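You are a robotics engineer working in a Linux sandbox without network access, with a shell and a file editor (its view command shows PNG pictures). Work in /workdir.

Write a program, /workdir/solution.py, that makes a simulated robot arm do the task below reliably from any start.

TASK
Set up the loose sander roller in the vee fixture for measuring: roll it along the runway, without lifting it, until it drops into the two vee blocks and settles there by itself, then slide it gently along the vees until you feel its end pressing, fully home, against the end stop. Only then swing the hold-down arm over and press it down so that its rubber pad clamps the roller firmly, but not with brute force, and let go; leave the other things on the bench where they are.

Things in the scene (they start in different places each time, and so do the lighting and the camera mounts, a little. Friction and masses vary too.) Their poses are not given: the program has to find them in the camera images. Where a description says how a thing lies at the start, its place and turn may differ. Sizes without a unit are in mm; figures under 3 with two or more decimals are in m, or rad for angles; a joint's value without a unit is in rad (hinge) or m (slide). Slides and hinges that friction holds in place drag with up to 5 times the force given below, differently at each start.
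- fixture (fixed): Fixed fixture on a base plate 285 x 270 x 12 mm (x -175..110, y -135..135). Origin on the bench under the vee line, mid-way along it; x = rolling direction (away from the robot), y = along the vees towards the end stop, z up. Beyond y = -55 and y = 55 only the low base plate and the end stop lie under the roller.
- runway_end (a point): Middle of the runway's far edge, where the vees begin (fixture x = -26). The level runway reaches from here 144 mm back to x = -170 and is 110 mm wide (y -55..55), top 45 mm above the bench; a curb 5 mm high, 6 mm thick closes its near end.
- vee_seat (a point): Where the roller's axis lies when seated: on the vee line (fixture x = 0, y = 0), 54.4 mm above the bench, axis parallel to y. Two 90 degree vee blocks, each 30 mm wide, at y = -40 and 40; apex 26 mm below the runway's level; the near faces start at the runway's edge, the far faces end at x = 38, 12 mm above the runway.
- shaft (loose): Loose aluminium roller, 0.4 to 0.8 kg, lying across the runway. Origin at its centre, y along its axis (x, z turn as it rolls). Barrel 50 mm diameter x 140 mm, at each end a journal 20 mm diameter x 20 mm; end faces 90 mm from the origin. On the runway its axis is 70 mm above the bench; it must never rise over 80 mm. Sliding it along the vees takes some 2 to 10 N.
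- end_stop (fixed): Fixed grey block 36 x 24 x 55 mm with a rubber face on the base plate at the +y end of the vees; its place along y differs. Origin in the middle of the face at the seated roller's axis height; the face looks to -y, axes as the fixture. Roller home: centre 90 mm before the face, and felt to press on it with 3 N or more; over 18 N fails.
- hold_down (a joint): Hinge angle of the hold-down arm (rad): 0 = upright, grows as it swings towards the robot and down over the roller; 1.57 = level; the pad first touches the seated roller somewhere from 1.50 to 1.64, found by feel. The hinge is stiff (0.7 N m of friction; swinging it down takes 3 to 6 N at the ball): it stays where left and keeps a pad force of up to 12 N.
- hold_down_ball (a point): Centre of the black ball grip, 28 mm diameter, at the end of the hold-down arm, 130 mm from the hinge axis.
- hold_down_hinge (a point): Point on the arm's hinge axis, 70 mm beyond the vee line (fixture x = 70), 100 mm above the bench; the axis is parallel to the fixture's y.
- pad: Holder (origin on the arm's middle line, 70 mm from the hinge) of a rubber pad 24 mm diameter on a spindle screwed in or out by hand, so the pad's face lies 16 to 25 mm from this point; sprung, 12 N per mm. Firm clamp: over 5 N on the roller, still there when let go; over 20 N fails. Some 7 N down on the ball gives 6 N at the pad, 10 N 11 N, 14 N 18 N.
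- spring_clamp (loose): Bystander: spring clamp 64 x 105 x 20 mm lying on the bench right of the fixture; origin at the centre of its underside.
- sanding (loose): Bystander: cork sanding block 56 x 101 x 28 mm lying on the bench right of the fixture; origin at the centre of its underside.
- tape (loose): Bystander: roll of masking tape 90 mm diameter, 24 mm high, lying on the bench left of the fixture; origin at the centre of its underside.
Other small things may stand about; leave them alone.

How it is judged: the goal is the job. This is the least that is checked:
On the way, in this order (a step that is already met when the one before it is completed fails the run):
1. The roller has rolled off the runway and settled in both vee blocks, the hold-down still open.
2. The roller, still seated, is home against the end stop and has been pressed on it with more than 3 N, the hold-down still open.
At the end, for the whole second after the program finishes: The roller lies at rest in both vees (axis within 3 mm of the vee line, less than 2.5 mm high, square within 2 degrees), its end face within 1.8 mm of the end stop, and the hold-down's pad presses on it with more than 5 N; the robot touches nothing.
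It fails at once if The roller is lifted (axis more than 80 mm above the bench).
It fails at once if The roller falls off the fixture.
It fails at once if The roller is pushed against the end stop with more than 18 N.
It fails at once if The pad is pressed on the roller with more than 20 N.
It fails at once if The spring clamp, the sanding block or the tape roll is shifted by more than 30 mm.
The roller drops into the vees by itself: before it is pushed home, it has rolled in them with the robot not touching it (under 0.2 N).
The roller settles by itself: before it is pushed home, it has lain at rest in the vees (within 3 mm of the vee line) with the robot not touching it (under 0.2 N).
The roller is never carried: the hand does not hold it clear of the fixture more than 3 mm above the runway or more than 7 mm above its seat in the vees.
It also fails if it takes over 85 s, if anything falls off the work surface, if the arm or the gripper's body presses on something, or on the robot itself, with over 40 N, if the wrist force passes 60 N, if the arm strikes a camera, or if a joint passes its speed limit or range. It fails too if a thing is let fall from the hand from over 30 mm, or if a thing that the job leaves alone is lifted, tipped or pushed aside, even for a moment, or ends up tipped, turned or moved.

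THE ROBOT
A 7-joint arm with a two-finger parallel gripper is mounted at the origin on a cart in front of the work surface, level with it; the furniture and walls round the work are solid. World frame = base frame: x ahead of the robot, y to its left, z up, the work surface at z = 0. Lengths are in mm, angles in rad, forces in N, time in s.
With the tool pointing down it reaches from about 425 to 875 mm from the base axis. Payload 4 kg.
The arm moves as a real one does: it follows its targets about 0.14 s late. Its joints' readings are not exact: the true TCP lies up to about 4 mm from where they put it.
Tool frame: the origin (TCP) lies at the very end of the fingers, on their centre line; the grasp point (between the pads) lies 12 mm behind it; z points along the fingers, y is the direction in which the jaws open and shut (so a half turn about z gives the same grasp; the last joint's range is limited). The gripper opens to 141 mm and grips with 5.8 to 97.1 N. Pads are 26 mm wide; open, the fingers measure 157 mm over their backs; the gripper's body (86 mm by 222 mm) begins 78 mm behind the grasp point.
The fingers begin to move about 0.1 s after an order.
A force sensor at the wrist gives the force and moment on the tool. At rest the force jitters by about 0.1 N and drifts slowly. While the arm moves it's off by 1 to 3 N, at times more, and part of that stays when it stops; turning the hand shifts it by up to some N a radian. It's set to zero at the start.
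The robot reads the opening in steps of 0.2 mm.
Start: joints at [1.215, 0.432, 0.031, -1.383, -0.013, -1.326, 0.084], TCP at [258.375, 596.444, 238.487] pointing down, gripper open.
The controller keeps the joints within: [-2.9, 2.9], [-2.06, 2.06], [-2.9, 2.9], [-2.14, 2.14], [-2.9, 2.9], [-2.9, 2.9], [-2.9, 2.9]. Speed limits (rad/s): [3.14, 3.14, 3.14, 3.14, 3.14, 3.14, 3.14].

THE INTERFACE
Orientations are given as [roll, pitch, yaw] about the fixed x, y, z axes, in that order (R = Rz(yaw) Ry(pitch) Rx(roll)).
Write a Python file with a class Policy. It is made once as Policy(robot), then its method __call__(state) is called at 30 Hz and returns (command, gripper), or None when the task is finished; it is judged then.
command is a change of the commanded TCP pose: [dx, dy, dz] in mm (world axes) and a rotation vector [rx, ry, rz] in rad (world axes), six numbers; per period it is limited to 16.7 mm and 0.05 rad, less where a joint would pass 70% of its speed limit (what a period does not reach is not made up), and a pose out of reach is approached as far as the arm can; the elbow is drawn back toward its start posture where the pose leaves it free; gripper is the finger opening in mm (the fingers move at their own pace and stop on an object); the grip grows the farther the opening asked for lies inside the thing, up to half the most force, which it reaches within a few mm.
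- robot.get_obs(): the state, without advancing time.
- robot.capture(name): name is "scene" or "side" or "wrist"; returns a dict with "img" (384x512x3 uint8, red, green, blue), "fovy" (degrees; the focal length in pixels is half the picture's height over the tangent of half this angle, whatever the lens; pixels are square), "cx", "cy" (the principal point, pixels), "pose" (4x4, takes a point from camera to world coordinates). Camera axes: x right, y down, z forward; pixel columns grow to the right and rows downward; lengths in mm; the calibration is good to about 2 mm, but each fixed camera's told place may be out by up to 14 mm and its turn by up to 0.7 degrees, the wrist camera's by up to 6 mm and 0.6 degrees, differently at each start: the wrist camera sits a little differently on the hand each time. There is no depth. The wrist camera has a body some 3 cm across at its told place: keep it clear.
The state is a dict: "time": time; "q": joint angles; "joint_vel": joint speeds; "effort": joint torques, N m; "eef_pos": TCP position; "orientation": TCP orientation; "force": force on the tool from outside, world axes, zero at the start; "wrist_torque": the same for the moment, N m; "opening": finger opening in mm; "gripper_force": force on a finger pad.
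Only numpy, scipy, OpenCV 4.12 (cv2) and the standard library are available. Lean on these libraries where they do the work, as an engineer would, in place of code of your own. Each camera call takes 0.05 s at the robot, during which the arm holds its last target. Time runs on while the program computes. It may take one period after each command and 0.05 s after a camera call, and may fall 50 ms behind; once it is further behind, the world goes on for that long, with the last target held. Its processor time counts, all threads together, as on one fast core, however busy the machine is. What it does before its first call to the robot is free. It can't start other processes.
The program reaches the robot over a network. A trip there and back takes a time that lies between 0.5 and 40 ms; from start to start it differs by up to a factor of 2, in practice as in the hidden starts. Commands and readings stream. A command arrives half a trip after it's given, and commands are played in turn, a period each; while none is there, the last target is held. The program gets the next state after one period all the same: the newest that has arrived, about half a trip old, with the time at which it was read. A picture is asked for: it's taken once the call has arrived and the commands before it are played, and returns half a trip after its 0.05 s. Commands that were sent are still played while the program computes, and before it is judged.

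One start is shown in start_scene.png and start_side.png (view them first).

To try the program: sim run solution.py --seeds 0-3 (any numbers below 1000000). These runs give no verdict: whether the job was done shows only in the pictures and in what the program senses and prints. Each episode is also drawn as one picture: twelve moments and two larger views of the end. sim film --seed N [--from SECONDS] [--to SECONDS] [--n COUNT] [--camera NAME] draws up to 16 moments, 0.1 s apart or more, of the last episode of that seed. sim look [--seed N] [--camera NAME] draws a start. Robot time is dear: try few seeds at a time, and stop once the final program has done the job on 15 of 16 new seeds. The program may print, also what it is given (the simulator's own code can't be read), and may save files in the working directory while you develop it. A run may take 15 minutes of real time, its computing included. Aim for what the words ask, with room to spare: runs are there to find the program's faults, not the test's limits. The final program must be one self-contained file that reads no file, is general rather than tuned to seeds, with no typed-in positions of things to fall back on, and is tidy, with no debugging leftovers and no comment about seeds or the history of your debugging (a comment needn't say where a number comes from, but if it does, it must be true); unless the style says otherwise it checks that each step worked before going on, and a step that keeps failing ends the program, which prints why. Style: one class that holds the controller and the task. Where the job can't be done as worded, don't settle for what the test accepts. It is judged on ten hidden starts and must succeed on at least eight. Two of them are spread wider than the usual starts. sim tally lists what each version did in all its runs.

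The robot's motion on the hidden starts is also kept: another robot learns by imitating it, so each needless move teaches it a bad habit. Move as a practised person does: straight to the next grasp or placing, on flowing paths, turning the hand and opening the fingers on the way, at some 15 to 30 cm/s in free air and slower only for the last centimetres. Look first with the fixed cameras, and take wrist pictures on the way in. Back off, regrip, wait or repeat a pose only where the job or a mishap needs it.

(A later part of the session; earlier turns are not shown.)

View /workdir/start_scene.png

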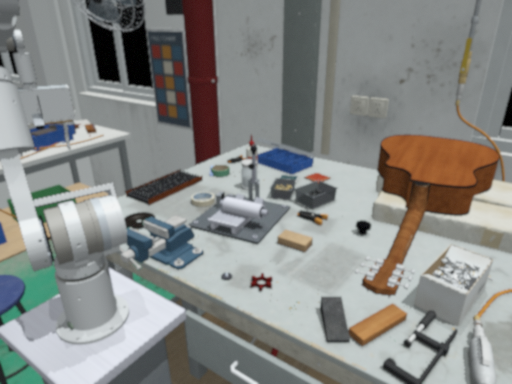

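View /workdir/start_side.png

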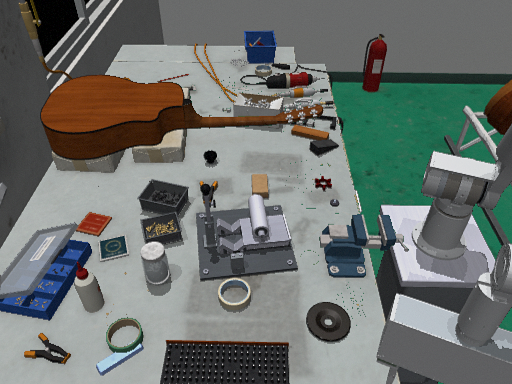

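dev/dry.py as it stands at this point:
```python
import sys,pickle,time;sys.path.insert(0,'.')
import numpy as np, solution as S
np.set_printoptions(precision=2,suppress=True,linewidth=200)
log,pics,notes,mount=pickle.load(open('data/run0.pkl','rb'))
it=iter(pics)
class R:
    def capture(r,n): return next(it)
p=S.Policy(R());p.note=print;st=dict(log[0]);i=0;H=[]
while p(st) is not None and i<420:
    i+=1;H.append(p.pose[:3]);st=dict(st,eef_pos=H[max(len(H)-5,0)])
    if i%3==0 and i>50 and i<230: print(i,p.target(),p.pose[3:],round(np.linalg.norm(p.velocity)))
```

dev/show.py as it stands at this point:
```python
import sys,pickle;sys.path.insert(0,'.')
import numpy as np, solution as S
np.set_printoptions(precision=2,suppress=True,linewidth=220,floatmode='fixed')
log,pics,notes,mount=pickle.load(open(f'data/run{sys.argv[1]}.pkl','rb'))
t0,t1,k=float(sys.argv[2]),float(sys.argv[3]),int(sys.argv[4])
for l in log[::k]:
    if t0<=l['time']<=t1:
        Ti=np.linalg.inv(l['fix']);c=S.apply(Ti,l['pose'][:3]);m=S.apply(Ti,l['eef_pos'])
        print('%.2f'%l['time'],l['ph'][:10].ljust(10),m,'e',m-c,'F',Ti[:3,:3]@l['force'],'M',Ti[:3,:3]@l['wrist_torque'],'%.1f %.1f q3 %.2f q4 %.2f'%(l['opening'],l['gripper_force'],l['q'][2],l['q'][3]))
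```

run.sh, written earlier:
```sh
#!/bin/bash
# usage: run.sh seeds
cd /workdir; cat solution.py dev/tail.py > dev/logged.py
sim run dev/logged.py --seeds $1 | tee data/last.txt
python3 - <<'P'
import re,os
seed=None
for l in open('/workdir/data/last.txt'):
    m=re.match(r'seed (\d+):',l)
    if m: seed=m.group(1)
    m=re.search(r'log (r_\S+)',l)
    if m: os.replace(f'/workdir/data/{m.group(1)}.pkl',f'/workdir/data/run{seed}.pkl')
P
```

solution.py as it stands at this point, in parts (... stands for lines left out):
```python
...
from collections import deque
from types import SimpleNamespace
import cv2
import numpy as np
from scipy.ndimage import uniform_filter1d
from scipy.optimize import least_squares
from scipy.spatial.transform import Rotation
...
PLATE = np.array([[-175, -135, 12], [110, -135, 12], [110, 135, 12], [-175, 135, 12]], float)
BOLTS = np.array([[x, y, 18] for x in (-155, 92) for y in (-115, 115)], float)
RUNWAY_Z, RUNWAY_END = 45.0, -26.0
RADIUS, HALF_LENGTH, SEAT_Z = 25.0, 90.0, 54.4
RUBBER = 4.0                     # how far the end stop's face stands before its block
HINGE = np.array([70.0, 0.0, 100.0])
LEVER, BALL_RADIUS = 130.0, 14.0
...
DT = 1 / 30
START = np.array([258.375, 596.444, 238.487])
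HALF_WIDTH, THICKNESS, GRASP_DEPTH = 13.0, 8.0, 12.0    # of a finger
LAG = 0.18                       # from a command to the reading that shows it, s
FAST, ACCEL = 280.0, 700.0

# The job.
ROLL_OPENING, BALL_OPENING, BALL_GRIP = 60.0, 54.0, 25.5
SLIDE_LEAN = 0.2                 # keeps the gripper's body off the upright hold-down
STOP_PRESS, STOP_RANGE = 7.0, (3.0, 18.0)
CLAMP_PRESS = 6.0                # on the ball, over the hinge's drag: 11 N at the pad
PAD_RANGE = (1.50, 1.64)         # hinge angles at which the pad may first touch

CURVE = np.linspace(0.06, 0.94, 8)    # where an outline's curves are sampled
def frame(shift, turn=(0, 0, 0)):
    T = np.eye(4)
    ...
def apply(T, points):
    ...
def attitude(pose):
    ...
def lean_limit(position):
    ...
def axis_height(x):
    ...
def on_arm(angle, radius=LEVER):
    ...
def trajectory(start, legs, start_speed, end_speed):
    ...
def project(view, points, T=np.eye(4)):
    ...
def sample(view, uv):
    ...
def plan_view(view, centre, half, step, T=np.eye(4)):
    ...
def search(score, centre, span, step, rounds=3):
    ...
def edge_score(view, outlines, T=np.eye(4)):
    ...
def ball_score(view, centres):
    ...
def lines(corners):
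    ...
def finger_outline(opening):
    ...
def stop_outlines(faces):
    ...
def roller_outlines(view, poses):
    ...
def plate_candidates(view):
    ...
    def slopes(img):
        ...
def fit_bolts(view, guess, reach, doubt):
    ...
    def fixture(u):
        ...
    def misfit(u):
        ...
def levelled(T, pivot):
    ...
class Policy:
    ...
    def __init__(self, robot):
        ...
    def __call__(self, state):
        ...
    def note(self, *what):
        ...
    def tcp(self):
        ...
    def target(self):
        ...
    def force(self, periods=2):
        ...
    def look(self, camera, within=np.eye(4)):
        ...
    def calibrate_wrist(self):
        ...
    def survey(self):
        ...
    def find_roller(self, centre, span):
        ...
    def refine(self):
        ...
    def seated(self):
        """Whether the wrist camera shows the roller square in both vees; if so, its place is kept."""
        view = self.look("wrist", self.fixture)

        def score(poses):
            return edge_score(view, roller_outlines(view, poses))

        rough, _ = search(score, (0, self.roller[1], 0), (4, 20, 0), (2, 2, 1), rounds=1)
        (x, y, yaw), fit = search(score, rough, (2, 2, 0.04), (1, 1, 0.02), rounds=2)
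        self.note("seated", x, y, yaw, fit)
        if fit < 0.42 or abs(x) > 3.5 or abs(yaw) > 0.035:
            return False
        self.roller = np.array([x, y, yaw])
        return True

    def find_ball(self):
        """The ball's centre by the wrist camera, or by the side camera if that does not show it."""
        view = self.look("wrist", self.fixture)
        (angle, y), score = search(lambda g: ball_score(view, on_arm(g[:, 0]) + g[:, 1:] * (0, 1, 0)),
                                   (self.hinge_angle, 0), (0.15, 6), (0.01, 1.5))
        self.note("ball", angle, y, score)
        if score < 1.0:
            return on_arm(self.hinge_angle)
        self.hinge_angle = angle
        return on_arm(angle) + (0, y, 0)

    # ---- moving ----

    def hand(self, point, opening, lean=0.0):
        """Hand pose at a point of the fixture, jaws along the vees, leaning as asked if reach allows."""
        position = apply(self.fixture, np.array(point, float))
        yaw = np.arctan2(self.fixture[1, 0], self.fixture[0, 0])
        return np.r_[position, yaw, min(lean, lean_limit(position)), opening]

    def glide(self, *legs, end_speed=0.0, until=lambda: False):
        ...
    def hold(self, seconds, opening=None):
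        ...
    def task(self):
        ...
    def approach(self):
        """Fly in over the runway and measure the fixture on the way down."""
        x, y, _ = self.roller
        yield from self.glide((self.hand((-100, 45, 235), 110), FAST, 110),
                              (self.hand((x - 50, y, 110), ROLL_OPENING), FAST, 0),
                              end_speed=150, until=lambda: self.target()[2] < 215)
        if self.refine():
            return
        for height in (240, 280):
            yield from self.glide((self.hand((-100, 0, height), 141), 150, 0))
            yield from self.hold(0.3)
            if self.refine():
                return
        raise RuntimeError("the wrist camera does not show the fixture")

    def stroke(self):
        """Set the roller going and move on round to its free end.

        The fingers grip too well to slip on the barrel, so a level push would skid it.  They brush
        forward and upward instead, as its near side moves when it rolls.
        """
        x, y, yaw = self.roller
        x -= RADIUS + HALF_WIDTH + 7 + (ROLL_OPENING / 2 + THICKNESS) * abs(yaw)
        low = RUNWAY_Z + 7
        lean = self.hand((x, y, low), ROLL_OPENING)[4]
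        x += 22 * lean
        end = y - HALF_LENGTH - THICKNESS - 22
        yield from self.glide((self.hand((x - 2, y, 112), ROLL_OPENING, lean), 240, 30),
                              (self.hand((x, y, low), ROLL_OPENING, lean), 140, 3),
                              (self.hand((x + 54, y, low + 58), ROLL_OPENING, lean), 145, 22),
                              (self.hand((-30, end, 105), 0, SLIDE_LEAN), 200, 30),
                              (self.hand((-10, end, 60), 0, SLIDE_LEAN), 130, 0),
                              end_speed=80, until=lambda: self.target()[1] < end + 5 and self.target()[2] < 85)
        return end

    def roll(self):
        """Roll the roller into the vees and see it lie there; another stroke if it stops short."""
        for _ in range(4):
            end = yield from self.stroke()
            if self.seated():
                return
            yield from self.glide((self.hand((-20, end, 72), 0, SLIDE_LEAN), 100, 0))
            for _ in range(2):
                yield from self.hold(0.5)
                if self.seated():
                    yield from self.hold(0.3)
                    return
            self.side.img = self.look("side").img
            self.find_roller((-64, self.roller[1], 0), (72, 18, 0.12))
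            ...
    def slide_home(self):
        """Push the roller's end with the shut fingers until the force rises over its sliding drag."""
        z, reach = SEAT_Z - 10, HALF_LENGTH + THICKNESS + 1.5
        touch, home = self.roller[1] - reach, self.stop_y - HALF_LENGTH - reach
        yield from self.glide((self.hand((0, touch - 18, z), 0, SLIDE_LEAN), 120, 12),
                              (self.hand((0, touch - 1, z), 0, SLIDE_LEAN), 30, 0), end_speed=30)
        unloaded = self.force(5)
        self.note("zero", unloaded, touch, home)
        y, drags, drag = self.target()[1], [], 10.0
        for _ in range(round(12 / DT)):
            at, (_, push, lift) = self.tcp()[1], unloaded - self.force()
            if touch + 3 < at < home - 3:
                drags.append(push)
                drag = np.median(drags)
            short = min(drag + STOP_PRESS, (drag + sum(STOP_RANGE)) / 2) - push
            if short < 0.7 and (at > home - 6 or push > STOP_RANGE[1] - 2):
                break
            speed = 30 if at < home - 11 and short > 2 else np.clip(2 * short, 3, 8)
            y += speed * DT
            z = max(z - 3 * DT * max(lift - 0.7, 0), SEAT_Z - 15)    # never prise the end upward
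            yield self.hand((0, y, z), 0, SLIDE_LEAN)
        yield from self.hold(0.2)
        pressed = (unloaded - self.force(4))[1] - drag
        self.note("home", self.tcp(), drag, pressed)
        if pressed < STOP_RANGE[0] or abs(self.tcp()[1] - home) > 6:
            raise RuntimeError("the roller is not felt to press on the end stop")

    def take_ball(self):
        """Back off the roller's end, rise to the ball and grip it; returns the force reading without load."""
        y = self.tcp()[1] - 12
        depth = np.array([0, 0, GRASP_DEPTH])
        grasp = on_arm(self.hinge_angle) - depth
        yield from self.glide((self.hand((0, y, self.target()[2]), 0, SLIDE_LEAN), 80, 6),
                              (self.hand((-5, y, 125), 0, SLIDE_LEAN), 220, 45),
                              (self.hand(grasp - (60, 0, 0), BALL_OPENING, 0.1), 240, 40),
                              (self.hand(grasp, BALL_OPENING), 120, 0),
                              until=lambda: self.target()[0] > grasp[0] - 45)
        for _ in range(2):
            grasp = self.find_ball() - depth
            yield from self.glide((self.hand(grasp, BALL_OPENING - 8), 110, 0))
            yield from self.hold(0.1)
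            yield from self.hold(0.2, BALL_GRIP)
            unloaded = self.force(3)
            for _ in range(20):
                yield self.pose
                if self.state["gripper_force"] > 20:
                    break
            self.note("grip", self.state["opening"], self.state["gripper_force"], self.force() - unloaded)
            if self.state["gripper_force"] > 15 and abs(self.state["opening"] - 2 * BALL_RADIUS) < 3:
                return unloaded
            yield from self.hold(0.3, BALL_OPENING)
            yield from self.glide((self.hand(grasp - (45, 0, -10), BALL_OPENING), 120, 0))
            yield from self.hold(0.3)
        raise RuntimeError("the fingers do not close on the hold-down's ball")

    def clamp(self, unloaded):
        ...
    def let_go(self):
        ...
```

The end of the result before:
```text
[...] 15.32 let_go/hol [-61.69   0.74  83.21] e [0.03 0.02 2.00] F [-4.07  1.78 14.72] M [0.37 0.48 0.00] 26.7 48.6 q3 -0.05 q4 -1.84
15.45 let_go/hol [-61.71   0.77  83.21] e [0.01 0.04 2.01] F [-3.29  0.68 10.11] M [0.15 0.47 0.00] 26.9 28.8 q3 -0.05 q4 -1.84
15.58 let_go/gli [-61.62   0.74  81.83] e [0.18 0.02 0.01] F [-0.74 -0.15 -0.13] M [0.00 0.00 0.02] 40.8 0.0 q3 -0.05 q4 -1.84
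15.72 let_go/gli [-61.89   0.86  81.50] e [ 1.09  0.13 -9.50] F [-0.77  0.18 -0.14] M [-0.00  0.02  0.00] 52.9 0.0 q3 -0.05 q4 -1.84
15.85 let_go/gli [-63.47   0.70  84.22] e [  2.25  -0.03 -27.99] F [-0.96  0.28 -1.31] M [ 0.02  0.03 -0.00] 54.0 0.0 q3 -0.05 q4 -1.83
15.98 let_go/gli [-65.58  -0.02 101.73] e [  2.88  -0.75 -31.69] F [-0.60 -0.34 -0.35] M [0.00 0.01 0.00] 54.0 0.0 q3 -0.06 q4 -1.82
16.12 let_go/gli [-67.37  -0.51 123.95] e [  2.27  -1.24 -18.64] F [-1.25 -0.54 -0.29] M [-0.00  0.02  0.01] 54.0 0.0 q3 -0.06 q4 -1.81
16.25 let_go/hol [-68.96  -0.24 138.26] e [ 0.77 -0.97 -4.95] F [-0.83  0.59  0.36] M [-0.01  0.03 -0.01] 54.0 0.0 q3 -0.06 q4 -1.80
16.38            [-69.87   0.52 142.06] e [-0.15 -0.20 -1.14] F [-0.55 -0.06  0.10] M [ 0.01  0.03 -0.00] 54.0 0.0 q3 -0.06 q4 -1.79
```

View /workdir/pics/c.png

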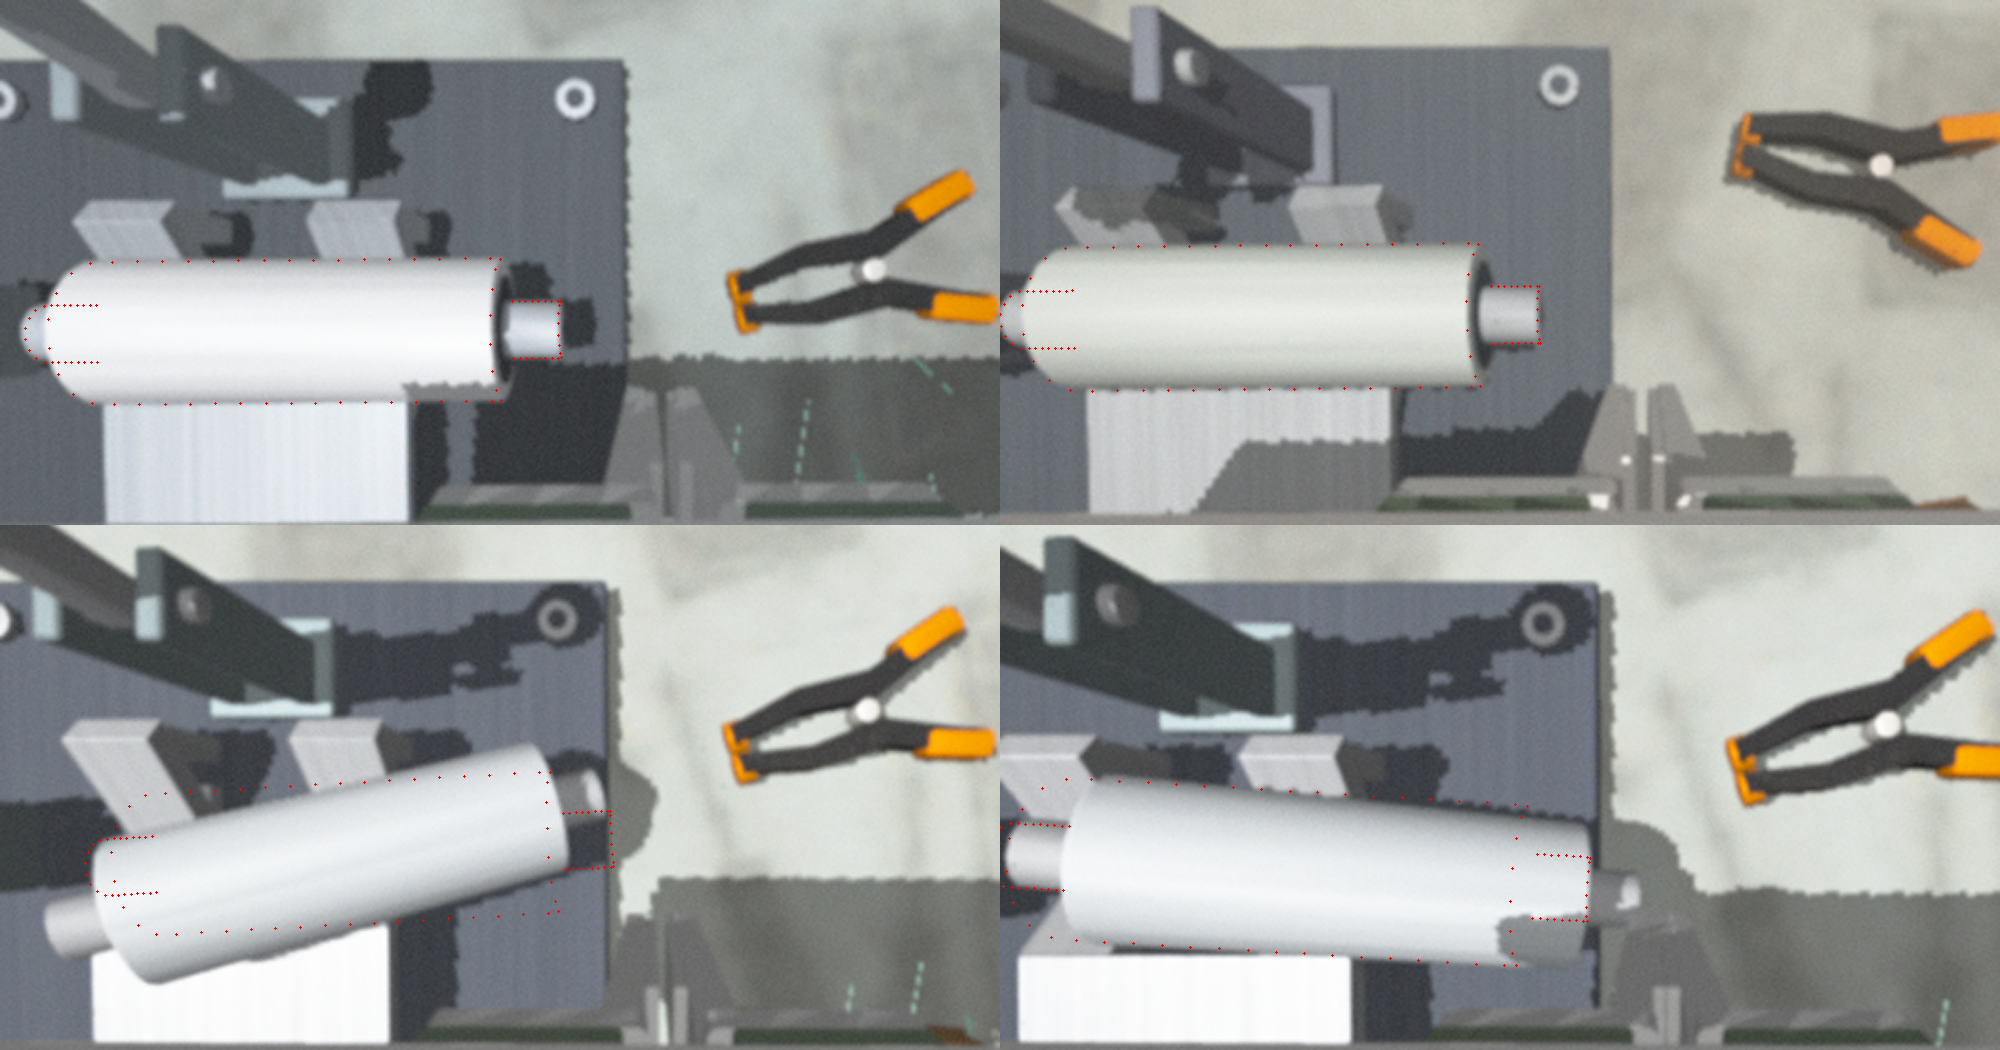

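```bash
cd /workdir; python3 - <<'E'
s=open('solution.py').read()
def rep(a,b):
    global s
    assert s.count(a)==1,(a,s.count(a)); s=s.replace(a,b)
rep("ROLL_OPENING, BALL_OPENING, BALL_GRIP = 60.0, 54.0, 25.5","ROLL_OPENING, BALL_OPENING, BALL_GRIP = 100.0, 54.0, 25.5")
rep('''        rough, _ = search(score, (0, self.roller[1], 0), (4, 20, 0), (2, 2, 1), rounds=1)
        (x, y, yaw), fit = search(score, rough, (2, 2, 0.04), (1, 1, 0.02), rounds=2)
''','''        (x, y, yaw), fit = search(score, (0, self.roller[1] + 4, 0), (4, 18, 0.06), (2, 2, 0.03), rounds=2)
''')
rep("if fit < 0.42 or abs(x) > 3.5 or abs(yaw) > 0.035:","if fit < 0.42 or abs(x) > 3 or abs(yaw) > 0.025:")
rep("def hand(self, point, opening, lean=0.0):","def hand(self, point, opening, lean=0.0, turn=0.0):")
rep("yaw = np.arctan2(self.fixture[1, 0], self.fixture[0, 0])\n        return np.r_","yaw = np.arctan2(self.fixture[1, 0], self.fixture[0, 0]) + turn\n        return np.r_")
rep("(self.hand((-100, 45, 235), 110), FAST, 110)","(self.hand((-100, 45, 235), 125, turn=0.15), FAST, 110)")
rep("(self.hand((x - 50, y, 110), ROLL_OPENING), FAST, 0)","(self.hand((x - 50, y, 110), ROLL_OPENING, turn=0.06), FAST, 0)")
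a=s.index('        The fingers grip too well');b=s.index('        return end\n')
s=s[:a]+'''        The fingers grip too well to slip on the barrel, so a level push would skid it.  They brush
        forward and upward instead, as its near side moves when it rolls.  First they turn it to head
        slightly towards the end stop: its heavy, overhanging side then lands first, whereas a blow
        on the light side can slew it out of the vees.
        """
        x, y, yaw = self.roller
        heading = np.clip(yaw, np.clip(0.01 - 0.002 * y, 0.04, 0.09), 0.11)
        skew = abs(heading - yaw)
        gap = RADIUS + HALF_WIDTH + 7
        start, rise = -gap - (ROLL_OPENING / 2 + THICKNESS) * skew, 1 - gap + 80 * skew
        lean = self.hand((x + start, y, RUNWAY_Z), ROLL_OPENING)[4]

        def behind(run, height):
            run += 22 * lean
            point = (x + run * np.cos(heading), y + run * np.sin(heading), RUNWAY_Z + height)
            return self.hand(point, ROLL_OPENING, lean, heading)

        end = y - HALF_LENGTH - THICKNESS - 18
        yield from self.glide((behind(start - 2, 67), 240, 30),
                              (behind(start, 9), 140, 4),
                              (behind(rise, 8), 75, 5),
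                              (behind(rise + 52, 65), 138, 22),
                              (self.hand((-30, end, 105), 0, SLIDE_LEAN), 190, 30),
                              (self.hand((-10, end, 60), 0, SLIDE_LEAN), 130, 0),
                              end_speed=80, until=lambda: self.target()[1] < end + 5 and self.target()[2] < 85)
'''+s[b:]
rep("at < home - 11 and","at < home - 13 and")
rep("self.hand(grasp, BALL_OPENING - 8)","self.hand(grasp, BALL_OPENING)")
rep("if score < 1.0:","if score < 0.6:")
open('solution.py','w').write(s)
E
python3 dev/dry.py 2>&1 | sed -n 12,36p; python3 dev/show.py 2 4.7 5.3 2
```

```text
refine [557.61 -85.37  -3.24] [-78.56 -26.2    0.05] 1.0654137 99.16 1.4339006
75 [-121.11   59.79  212.76] [  0.    -0.   121.32] 245
78 [-117.5    39.85  199.01] [ -0.01  -0.   120.22] 245
81 [-116.37   21.77  182.65] [ -0.02  -0.   117.6 ] 244
84 [-117.69    6.02  164.27] [ -0.05  -0.01 113.6 ] 242
87 [-120.94   -7.52  144.64] [ -0.08  -0.01 108.56] 240
90 [-124.2   -19.82  124.42] [ -0.11  -0.01 103.71] 237
93 [-125.81  -27.    103.82] [ -0.13  -0.02 100.87] 207
96 [-125.9   -29.11   86.44] [ -0.13  -0.02 100.02] 158
99 [-125.43  -29.13   72.33] [ -0.13  -0.02 100.  ] 140
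102 [-125.    -29.1    59.72] [ -0.13  -0.02 100.  ] 107
105 [-123.53  -29.01   53.7 ] [ -0.13  -0.02 100.  ] 46
108 [-118.69  -28.71   56.1 ] [ -0.13  -0.02 100.  ] 75
111 [-110.67  -28.21   64.89] [ -0.13  -0.02 100.  ] 138
114 [-101.37  -27.63   75.1 ] [ -0.13  -0.02 100.  ] 138
117 [-92.07 -27.04  85.31] [ -0.13  -0.02 100.  ] 138
120 [-82.76 -26.54  95.51] [-0.13 -0.02 99.94] 138
123 [-73.5  -29.51 104.23] [-0.13 -0.01 96.95] 123
126 [-66.22 -37.98 108.59] [-0.14  0.01 89.46] 128
129 [-60.2  -53.29 108.81] [-0.15  0.04 76.28] 186
132 [-54.08 -71.29 108.04] [-0.16  0.07 60.84] 190
135 [-47.97 -89.29 107.27] [-0.16  0.1  45.39] 190
138 [ -41.85 -107.3   106.5 ] [-0.17  0.14 29.94] 190
141 [ -35.52 -124.38  104.57] [-0.18  0.17 15.29] 172
144 [ -29.04 -135.52   98.01] [-0.19  0.19  5.73] 139
4.74 roll/strok [-66.44 -86.96 108.44] e [-17.61  32.76   2.06] F [ 0.15 -0.63  0.58] M [-0.02  0.11 -0.01] 33.7 0.0 q3 -0.37 q4 -1.90
4.81 roll/strok [-59.91 -98.95 108.03] e [-17.67  32.22   2.33] F [ 0.53  0.83 -0.53] M [-0.01  0.12 -0.00] 27.8 0.0 q3 -0.37 q4 -1.90
4.88 roll/strok [ -53.34 -110.68  107.57] e [-17.26  29.55   4.56] F [ 0.57 -0.47  0.40] M [-0.02  0.17  0.00] 22.2 0.0 q3 -0.37 q4 -1.91
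4.94 roll/strok [ -46.81 -122.18  106.93] e [-16.41  24.46   8.80] F [ 0.07 -0.78 -0.26] M [-0.02  0.19 -0.00] 16.3 0.0 q3 -0.37 q4 -1.91
5.01 roll/strok [ -40.39 -133.26  106.28] e [-15.46  17.55  15.28] F [-0.35 -1.15 -1.22] M [ 0.01  0.22 -0.01] 10.6 0.0 q3 -0.36 q4 -1.91
5.08 roll/strok [ -34.11 -144.08  104.32] e [-14.07   8.62  22.01] F [ 0.33 -0.39 -0.08] M [-0.03  0.19  0.02] 6.1 0.0 q3 -0.36 q4 -1.92
5.22 roll/glide [ -22.88 -154.78   91.16] e [-4.05 -1.68 13.99] F [ 0.66 -1.29 -1.70] M [-0.08  0.24 -0.02] 0.9 0.0 q3 -0.34 q4 -1.92
5.29 roll/glide [ -20.89 -155.34   86.84] e [-1.26 -2.36 13.52] F [-0.79  0.12 -0.32] M [ 0.01  0.30 -0.00] 0.5 0.0 q3 -0.33 q4 -1.92
```

```bash
cd /workdir; dev/run.sh 2-5
```

```text
seed 2: ran (19.22 s)
  peaks (forces smoothed over 0.04 s; joint_speed as a share of its limit): {'wrist_N': 15.19, 'joint_speed': 0.2}
  printed:
    0.00 roller [-106.08   -40.12     0.014] 0.581
    0.00 survey [599.033 -14.723   0.   ] -0.161 -0.088 2.162
    0.00 fingers [-6.096  1.356  1.216] 0.704
    2.47 refine [576.085 -30.966  -3.049] [-106.08   -32.12     0.014] 0.922 96.0 1.486
    5.17 seated 2.0 -22.92 0.0 0.663
    5.92 zero [-0.202 -0.681 -0.218] -122.42 -93.5
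    9.66 home [ -0.032 -89.627  44.232] 1.083 7.89
    11.09 ball -0.114 4.26 1.604
    12.07 grip 26.904 25.037 [ 0.202  0.806 -0.289]
    16.53 clamp 1.6 7.468 6.814 [-2.619  4.298 -8.243]
    log r_1799218896_1843
seed 3: ran (19.42 s)
  peaks (forces smoothed over 0.04 s; joint_speed as a share of its limit): {'wrist_N': 14.46, 'joint_speed': 0.18}
  printed:
    0.00 roller [-100.96   -25.96    -0.005] 0.68
    0.00 survey [ 629.754 -122.478    0.   ] 0.026 0.038 2.045
    0.00 fingers [-1.764  0.36  -2.656] 0.781
    3.94 refine [ 624.669 -119.534   -3.549] [-100.96   -22.76    -0.015] 1.168 89.16 1.449
    6.76 seated 1.2 -13.96 0.0 0.572
    7.52 zero [ 0.216 -0.313 -0.695] -113.46 -100.34
    9.92 home [  0.114 -97.587  44.393] 1.863 6.841
    11.35 ball 0.016 0.36 1.23
    12.40 grip 26.668 41.461 [-0.158  1.24   0.91 ]
    16.70 clamp 1.597 7.619 6.569 [-2.921  0.283 -8.073]
    log r_1799218893_1844
seed 4: ran (17.77 s)
  peaks (forces smoothed over 0.04 s; joint_speed as a share of its limit): {'wrist_N': 15.16, 'joint_speed': 0.2}
  printed:
    0.00 roller [-102.72  -17.56    0.07] 0.604
    0.00 survey [622.531  86.072   0.   ] -0.164 0.018 1.45
    0.00 fingers [-0.504  0.6    4.64 ] 0.771
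    2.22 refine [617.182  87.946  -3.908] [-100.72  -19.56    0.08] 1.046 90.84 1.488
    4.80 seated 0.8 -9.56 0.0 0.612
    5.55 zero [ 0.234  0.93  -0.86 ] -109.06 -98.66
    8.28 home [  0.309 -98.206  44.705] 2.667 6.738
    9.75 ball -0.0 1.14 1.151
    10.77 grip 26.904 25.178 [ 0.147 -0.145  0.541]
    15.07 clamp 1.599 8.08 6.51 [-3.996  0.492 -5.39 ]
    log r_1799218893_1846
seed 5: ran (19.8 s)
  peaks (forces smoothed over 0.04 s; joint_speed as a share of its limit): {'wrist_N': 14.83, 'joint_speed': 0.2}
  printed:
    0.00 roller [-105.76   -40.36     0.034] 0.752
    0.00 survey [617.321  38.41    0.   ] -0.083 -0.062 2.164
    0.00 fingers [2.304 1.836 1.984] 0.74
    3.34 refine [611.852  36.474  -3.128] [-105.76   -37.16     0.024] 1.247 88.24 1.503
    6.19 seated 2.0 -27.96 0.0 0.608
    6.93 zero [ 0.538 -0.175 -0.947] -127.46 -101.26
    10.27 home [ -0.37  -97.486  44.394] 2.052 7.598
    11.73 ball -0.081 1.5 1.591
    12.71 grip 26.904 25.6 [-0.203 -0.689  0.527]
    17.11 clamp 1.598 7.823 6.94 [-3.291  1.442 -7.067]
    log r_1799218901_1845
seed 2 drawn, picture: /workdir/pics/film_13_2.png
seed 3 drawn, picture: /workdir/pics/film_13_3.png
seed 4 drawn, picture: /workdir/pics/film_13_4.png
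seed 5 drawn, picture: /workdir/pics/film_13_5.png
4 run
```

```bash
cd /workdir; cat > dev/ov2.py <<'E'
import sys,pickle;sys.path.insert(0,'.')
import numpy as np, solution as S, cv2
np.set_printoptions(precision=2,suppress=True,linewidth=220)
def view(c,mount,fix):
    class R:
        def capture(r,n): return c
    p=S.Policy(R());p.mount=mount;return p.look(c['name'],fix)
rows=[]
for s in map(int,sys.argv[1:]):
    log,pics,notes,mount=pickle.load(open(f'data/run{s}.pkl','rb'));fix=log[-1]['fix'];N={n[1][0]:n[1][1:] for n in notes}
    row=[]
    for c in [pics[2],pics[-4],pics[-3],pics[-2]]:
        v=view(c,mount,fix);im=c['img'][:280,:,::-1].copy()
        for cu in [S.BOLTS,S.stop_outlines(np.array([[N['refine'][3]]])),S.on_arm(np.array([N['ball'][0]]))]:
            for p in S.project(v,cu).reshape(-1,2): cv2.circle(im,tuple(np.int32(p.round())),0,(0,0,255),-1)
        row.append(im);print(s,S.apply(np.linalg.inv(fix),c['st']['eef_pos']),end=' ')
    print();rows.append(np.hstack(row))
cv2.imwrite('pics/c.png',np.vstack(rows))
E
python3 dev/ov2.py 2 3 4 5
```

View /workdir/pics/c.png

```text
2 [-115.31  100.77  231.91] 2 [ -31.33 -143.48  102.21] 2 [ 21.61 -10.72 206.3 ] 2 [-67.6    4.32 143.42] 
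3 [-120.15   89.55  230.97] 3 [ -34.57 -134.1   102.03] 3 [  8.31 -11.54 203.49] 3 [-67.86  -1.06 143.64] 
4 [-131.55   76.95  233.23] 4 [ -29.4  -129.21  102.5 ] 4 [  8.36 -11.51 207.19] 4 [-68.78   2.69 143.65] 
5 [-127.32   82.67  232.17] 5 [ -30.09 -150.    101.32] 5 [ 18.88 -10.23 207.84] 5 [-68.44   2.25 143.78]
```

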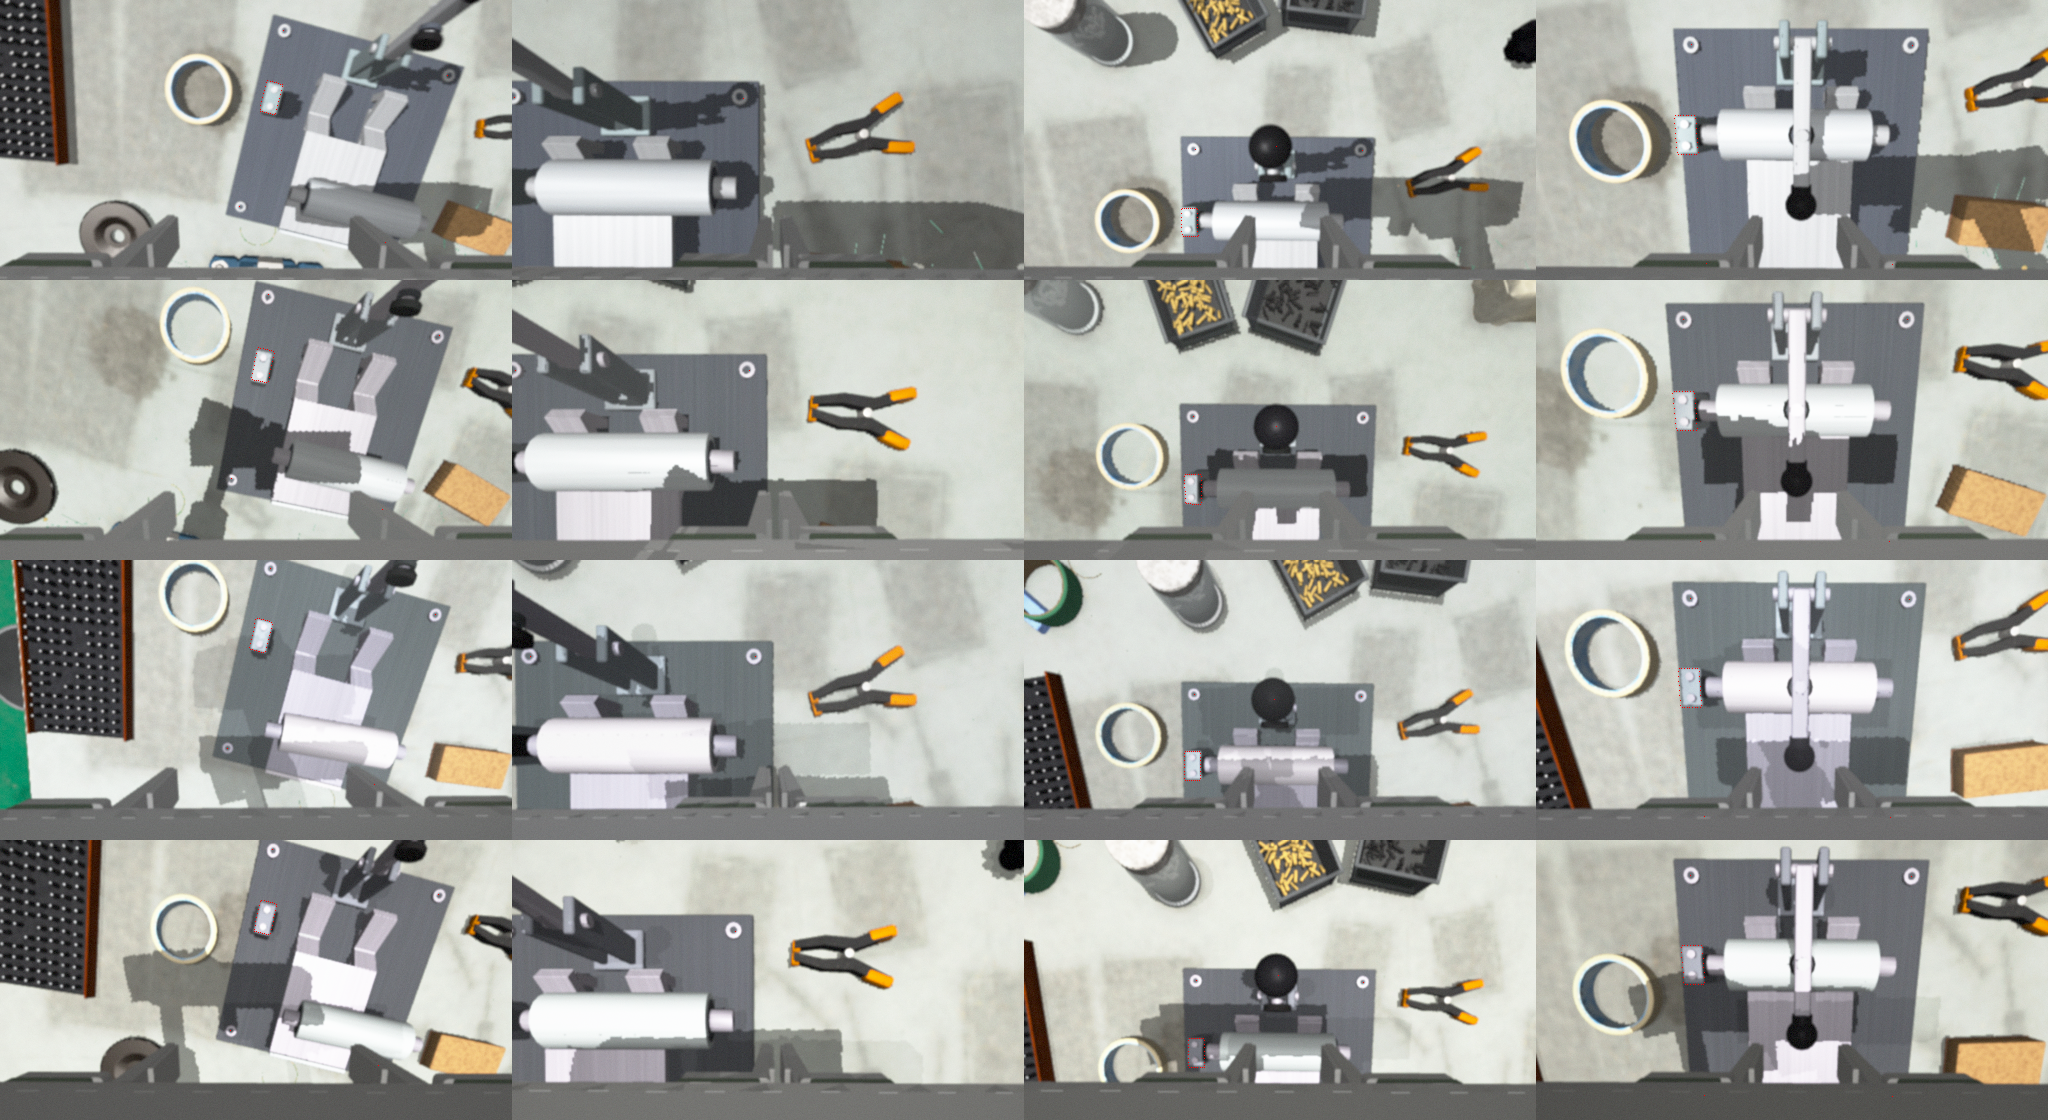

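```bash
cd /workdir; cat > dev/bolts.py <<'E'
import sys,pickle;sys.path.insert(0,'.')
import numpy as np, solution as S, cv2
np.set_printoptions(precision=1,suppress=True,linewidth=220,floatmode='fixed')
def view(c,mount,fix):
    class R:
        def capture(r,n): return c
    p=S.Policy(R());p.mount=mount;return p.look(c['name'],fix)
def slopes(img):
    g=np.dstack(np.gradient(cv2.GaussianBlur(img,(0,0),.8)));return g/(np.linalg.norm(g,axis=2,keepdims=True)+.03)
for s in map(int,sys.argv[1:]):
    log,pics,notes,mount=pickle.load(open(f'data/run{s}.pkl','rb'));fix=log[-1]['fix']
    print('seed',s)
    for c in [pics[0]]+pics[2:-1]:
        v=view(c,mount,fix);pixel=np.linalg.norm(v.pose[:3,3])/v.K[0,0]
        r=np.hypot(*np.mgrid[-11:12,-11:12]);ring=cv2.GaussianBlur(np.float32((r<8)&(r>3.7)),(0,0),.7*pixel);o=''
        for b in S.BOLTS:
            pv=S.plan_view(v,b,46,1)
            sc=[]
            for m in (cv2.matchTemplate(pv,ring,cv2.TM_CCOEFF_NORMED),cv2.matchTemplate(slopes(pv),slopes(ring),cv2.TM_CCORR_NORMED)):
                _,score,_,at=cv2.minMaxLoc(cv2.resize(m,None,fx=5,fy=5,interpolation=cv2.INTER_CUBIC));sc.append(score)
            o+=' | %.2f %.2f %s'%(*sc,str((np.array(at)-2)/5-35).ljust(13))
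        print(c['name'].ljust(5),str(S.apply(np.linalg.inv(fix),c['st']['eef_pos']).round().astype(int)).ljust(17),o)
E
python3 dev/bolts.py 0 1 2 3 4 5
```

```text
seed 0
side  [-426  612  241]   | 0.89 0.78 [-2.6 18.4]   | 0.97 0.95 [-3.2 13.8]   | 0.56 0.52 [27.2 14.4]   | 0.94 0.91 [-6.4 16.6]  
wrist [-136   98  231]   | 0.96 0.97 [-1.4  1.2]   | 0.57 0.83 [-1.2  0.8]   | 0.99 0.97 [-2.4  2.2]   | 0.98 0.92 [-2.0  0.8]  
wrist [ -30 -141  102]   | 0.28 0.28 [ 27.2 -13.4] | 0.32 0.37 [-7.2  5.4]   | 0.99 0.97 [-0.4  3.4]   | 0.63 0.56 [-0.2  4.4]  
wrist [ 29 -11 205]      | 0.32 0.34 [13.4 27.8]   | 0.19 0.31 [-22.4  28.4] | 0.97 0.97 [-1.0  2.8]   | 0.97 0.97 [-1.2  2.8]  
wrist [-69   2 150]      | 0.48 0.47 [14.8 22.6]   | 0.46 0.44 [16.2 27.6]   | 0.99 0.98 [-1.2  2.2]   | 0.98 0.95 [-0.6  1.6]  
seed 1
side  [-245  616  240]   | 0.90 0.80 [-1.8 -2.6]   | 0.97 0.94 [-0.8 -3.8]   | 0.92 0.85 [-1.2 -2.6]   | 0.97 0.94 [-0.8 -3.6]  
wrist [-120   93  231]   | 0.96 0.96 [-2.0  0.0]   | 0.97 0.97 [-2.2  0.2]   | 0.97 0.93 [-2.6  1.4]   | 0.99 0.96 [-2.6  0.2]  
wrist [ -34 -142  100]   | 0.00 0.24 [-20.4 -21.8] | 0.32 0.34 [ 3.4 -3.6]   | 0.99 0.93 [-0.4  2.8]   | 0.32 0.43 [-18.4 -25.8]
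wrist [  8 -11 205]      | 0.00 0.34 [-17.0  18.4] | 0.00 0.37 [18.8 12.4]   | 0.98 0.96 [-1.4  2.0]   | 0.99 0.98 [-1.8  1.6]  
wrist [-70   1 142]      | 0.42 0.43 [8.2 9.6]     | 0.46 0.44 [-13.8  22.6] | 0.97 0.91 [-1.4  1.8]   | 0.99 0.94 [-1.6  1.0]  
seed 2
side  [-422  564  241]   | 0.90 0.79 [21.4 30.8]   | 0.93 0.92 [18.4 24.6]   | 0.56 0.60 [16.4  5.4]   | 0.94 0.92 [15.8 26.6]  
wrist [-115  101  232]   | 0.44 0.44 [ 34.0 -31.8] | 0.95 0.95 [ 0.0 -1.0]   | 0.89 0.80 [ 0.4 -1.8]   | 0.96 0.95 [-0.2 -1.4]  
wrist [ -31 -143  102]   | 0.26 0.29 [2.4 0.2]     | 0.32 0.32 [29.2 16.4]   | 0.87 0.79 [2.2 3.6]     | 0.66 0.62 [1.6 2.6]    
wrist [ 22 -11 206]      | 0.39 0.36 [-17.6  -9.6] | 0.36 0.32 [21.6  6.6]   | 0.84 0.80 [0.8 2.8]     | 0.93 0.93 [0.4 3.2]    
wrist [-68   4 143]      | 0.48 0.45 [20.4  8.6]   | 0.47 0.49 [ 20.6 -13.4] | 0.99 0.97 [0.6 1.8]     | 0.94 0.91 [0.0 1.6]    
seed 3
side  [-347  727  242]   | 0.79 0.75 [  3.6 -18.2] | 0.93 0.89 [  3.8 -13.0] | 0.73 0.60 [-7.4 -0.6]   | 0.97 0.93 [  7.0 -13.4]
wrist [-120   90  231]   | 0.45 0.43 [ 29.2 -13.4] | 0.68 0.81 [-2.0 -0.4]   | 0.99 0.97 [-2.4  1.2]   | 0.99 0.98 [-2.4 -0.2]  
wrist [-94  -3 242]      | 0.96 0.95 [-1.4  0.6]   | 0.95 0.95 [-1.8  1.4]   | 0.99 0.98 [-1.6  1.4]   | 0.99 0.99 [-1.4  0.6]  
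wrist [ -35 -134  102]   | 0.00 0.30 [  7.4 -23.4] | 0.32 0.33 [ 35.4 -12.6] | 0.98 0.97 [1.0 2.4]     | 0.72 0.68 [1.2 2.8]    
wrist [  8 -12 203]      | 0.28 0.33 [ 30.6 -13.6] | 0.42 0.49 [-30.6  23.6] | 0.98 0.98 [-0.4  1.8]   | 0.98 0.98 [-0.6  1.4]  
wrist [-68  -1 144]      | 0.47 0.44 [ 28.2 -24.4] | 0.45 0.45 [27.2 26.4]   | 0.99 0.97 [-0.4  1.2]   | 0.99 0.98 [-0.4  0.4]  
seed 4
side  [-439  443  242]   | 0.93 0.89 [5.8 5.4]     | 0.98 0.96 [5.6 2.6]     | 0.91 0.84 [3.0 7.4]     | 0.97 0.94 [3.4 4.4]    
wrist [-132   77  233]   | 0.45 0.42 [35.4 16.8]   | 0.97 0.97 [-0.2 -0.2]   | 0.98 0.96 [ 0.2 -0.6]   | 0.98 0.97 [ 0.2 -0.6]  
wrist [ -29 -129  102]   | 0.25 0.28 [ 24.6 -14.4] | 0.32 0.31 [-23.4  32.4] | 0.99 0.97 [0.4 1.8]     | 0.69 0.84 [0.2 1.6]    
wrist [  8 -12 207]      | 0.42 0.31 [-17.6  26.6] | 0.49 0.34 [17.6 32.6]   | 0.96 0.97 [0.0 0.4]     | 0.97 0.97 [0.2 0.6]    
wrist [-69   3 144]      | 0.51 0.48 [35.4 17.4]   | 0.51 0.54 [ 34.2 -24.8] | 0.99 0.95 [0.8 0.6]     | 0.99 0.94 [0.6 0.6]    
seed 5
side  [-406  524  241]   | 0.86 0.75 [7.0 2.6]     | 0.98 0.94 [ 4.0 -0.4]   | 0.68 0.63 [-13.6 -24.4] | 0.97 0.95 [4.2 2.4]    
wrist [-127   83  232]   | 0.47 0.42 [ 35.4 -33.0] | 0.67 0.84 [-0.6 -1.6]   | 0.98 0.96 [-0.8 -1.6]   | 0.98 0.97 [-1.2 -1.8]  
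wrist [-94   1 241]      | 0.92 0.87 [-0.8 -1.2]   | 0.88 0.91 [-0.2 -0.8]   | 0.98 0.97 [-0.4 -0.6]   | 0.98 0.98 [-0.6 -1.2]  
wrist [ -30 -150  101]   | 0.35 0.34 [-35.4  28.6] | 0.32 0.32 [9.6 7.4]     | 0.98 0.98 [1.6 2.0]     | 0.44 0.48 [ 13.8 -10.2]
wrist [ 19 -10 208]      | 0.38 0.34 [-27.6 -26.8] | 0.48 0.40 [-28.6 -17.8] | 0.95 0.96 [0.2 1.0]     | 0.96 0.97 [0.2 0.8]    
wrist [-68   2 144]      | 0.48 0.47 [15.4  1.2]   | 0.49 0.44 [ 9.6 23.8]   | 0.98 0.95 [0.4 0.0]     | 0.99 0.96 [ 0.0 -0.4]
```

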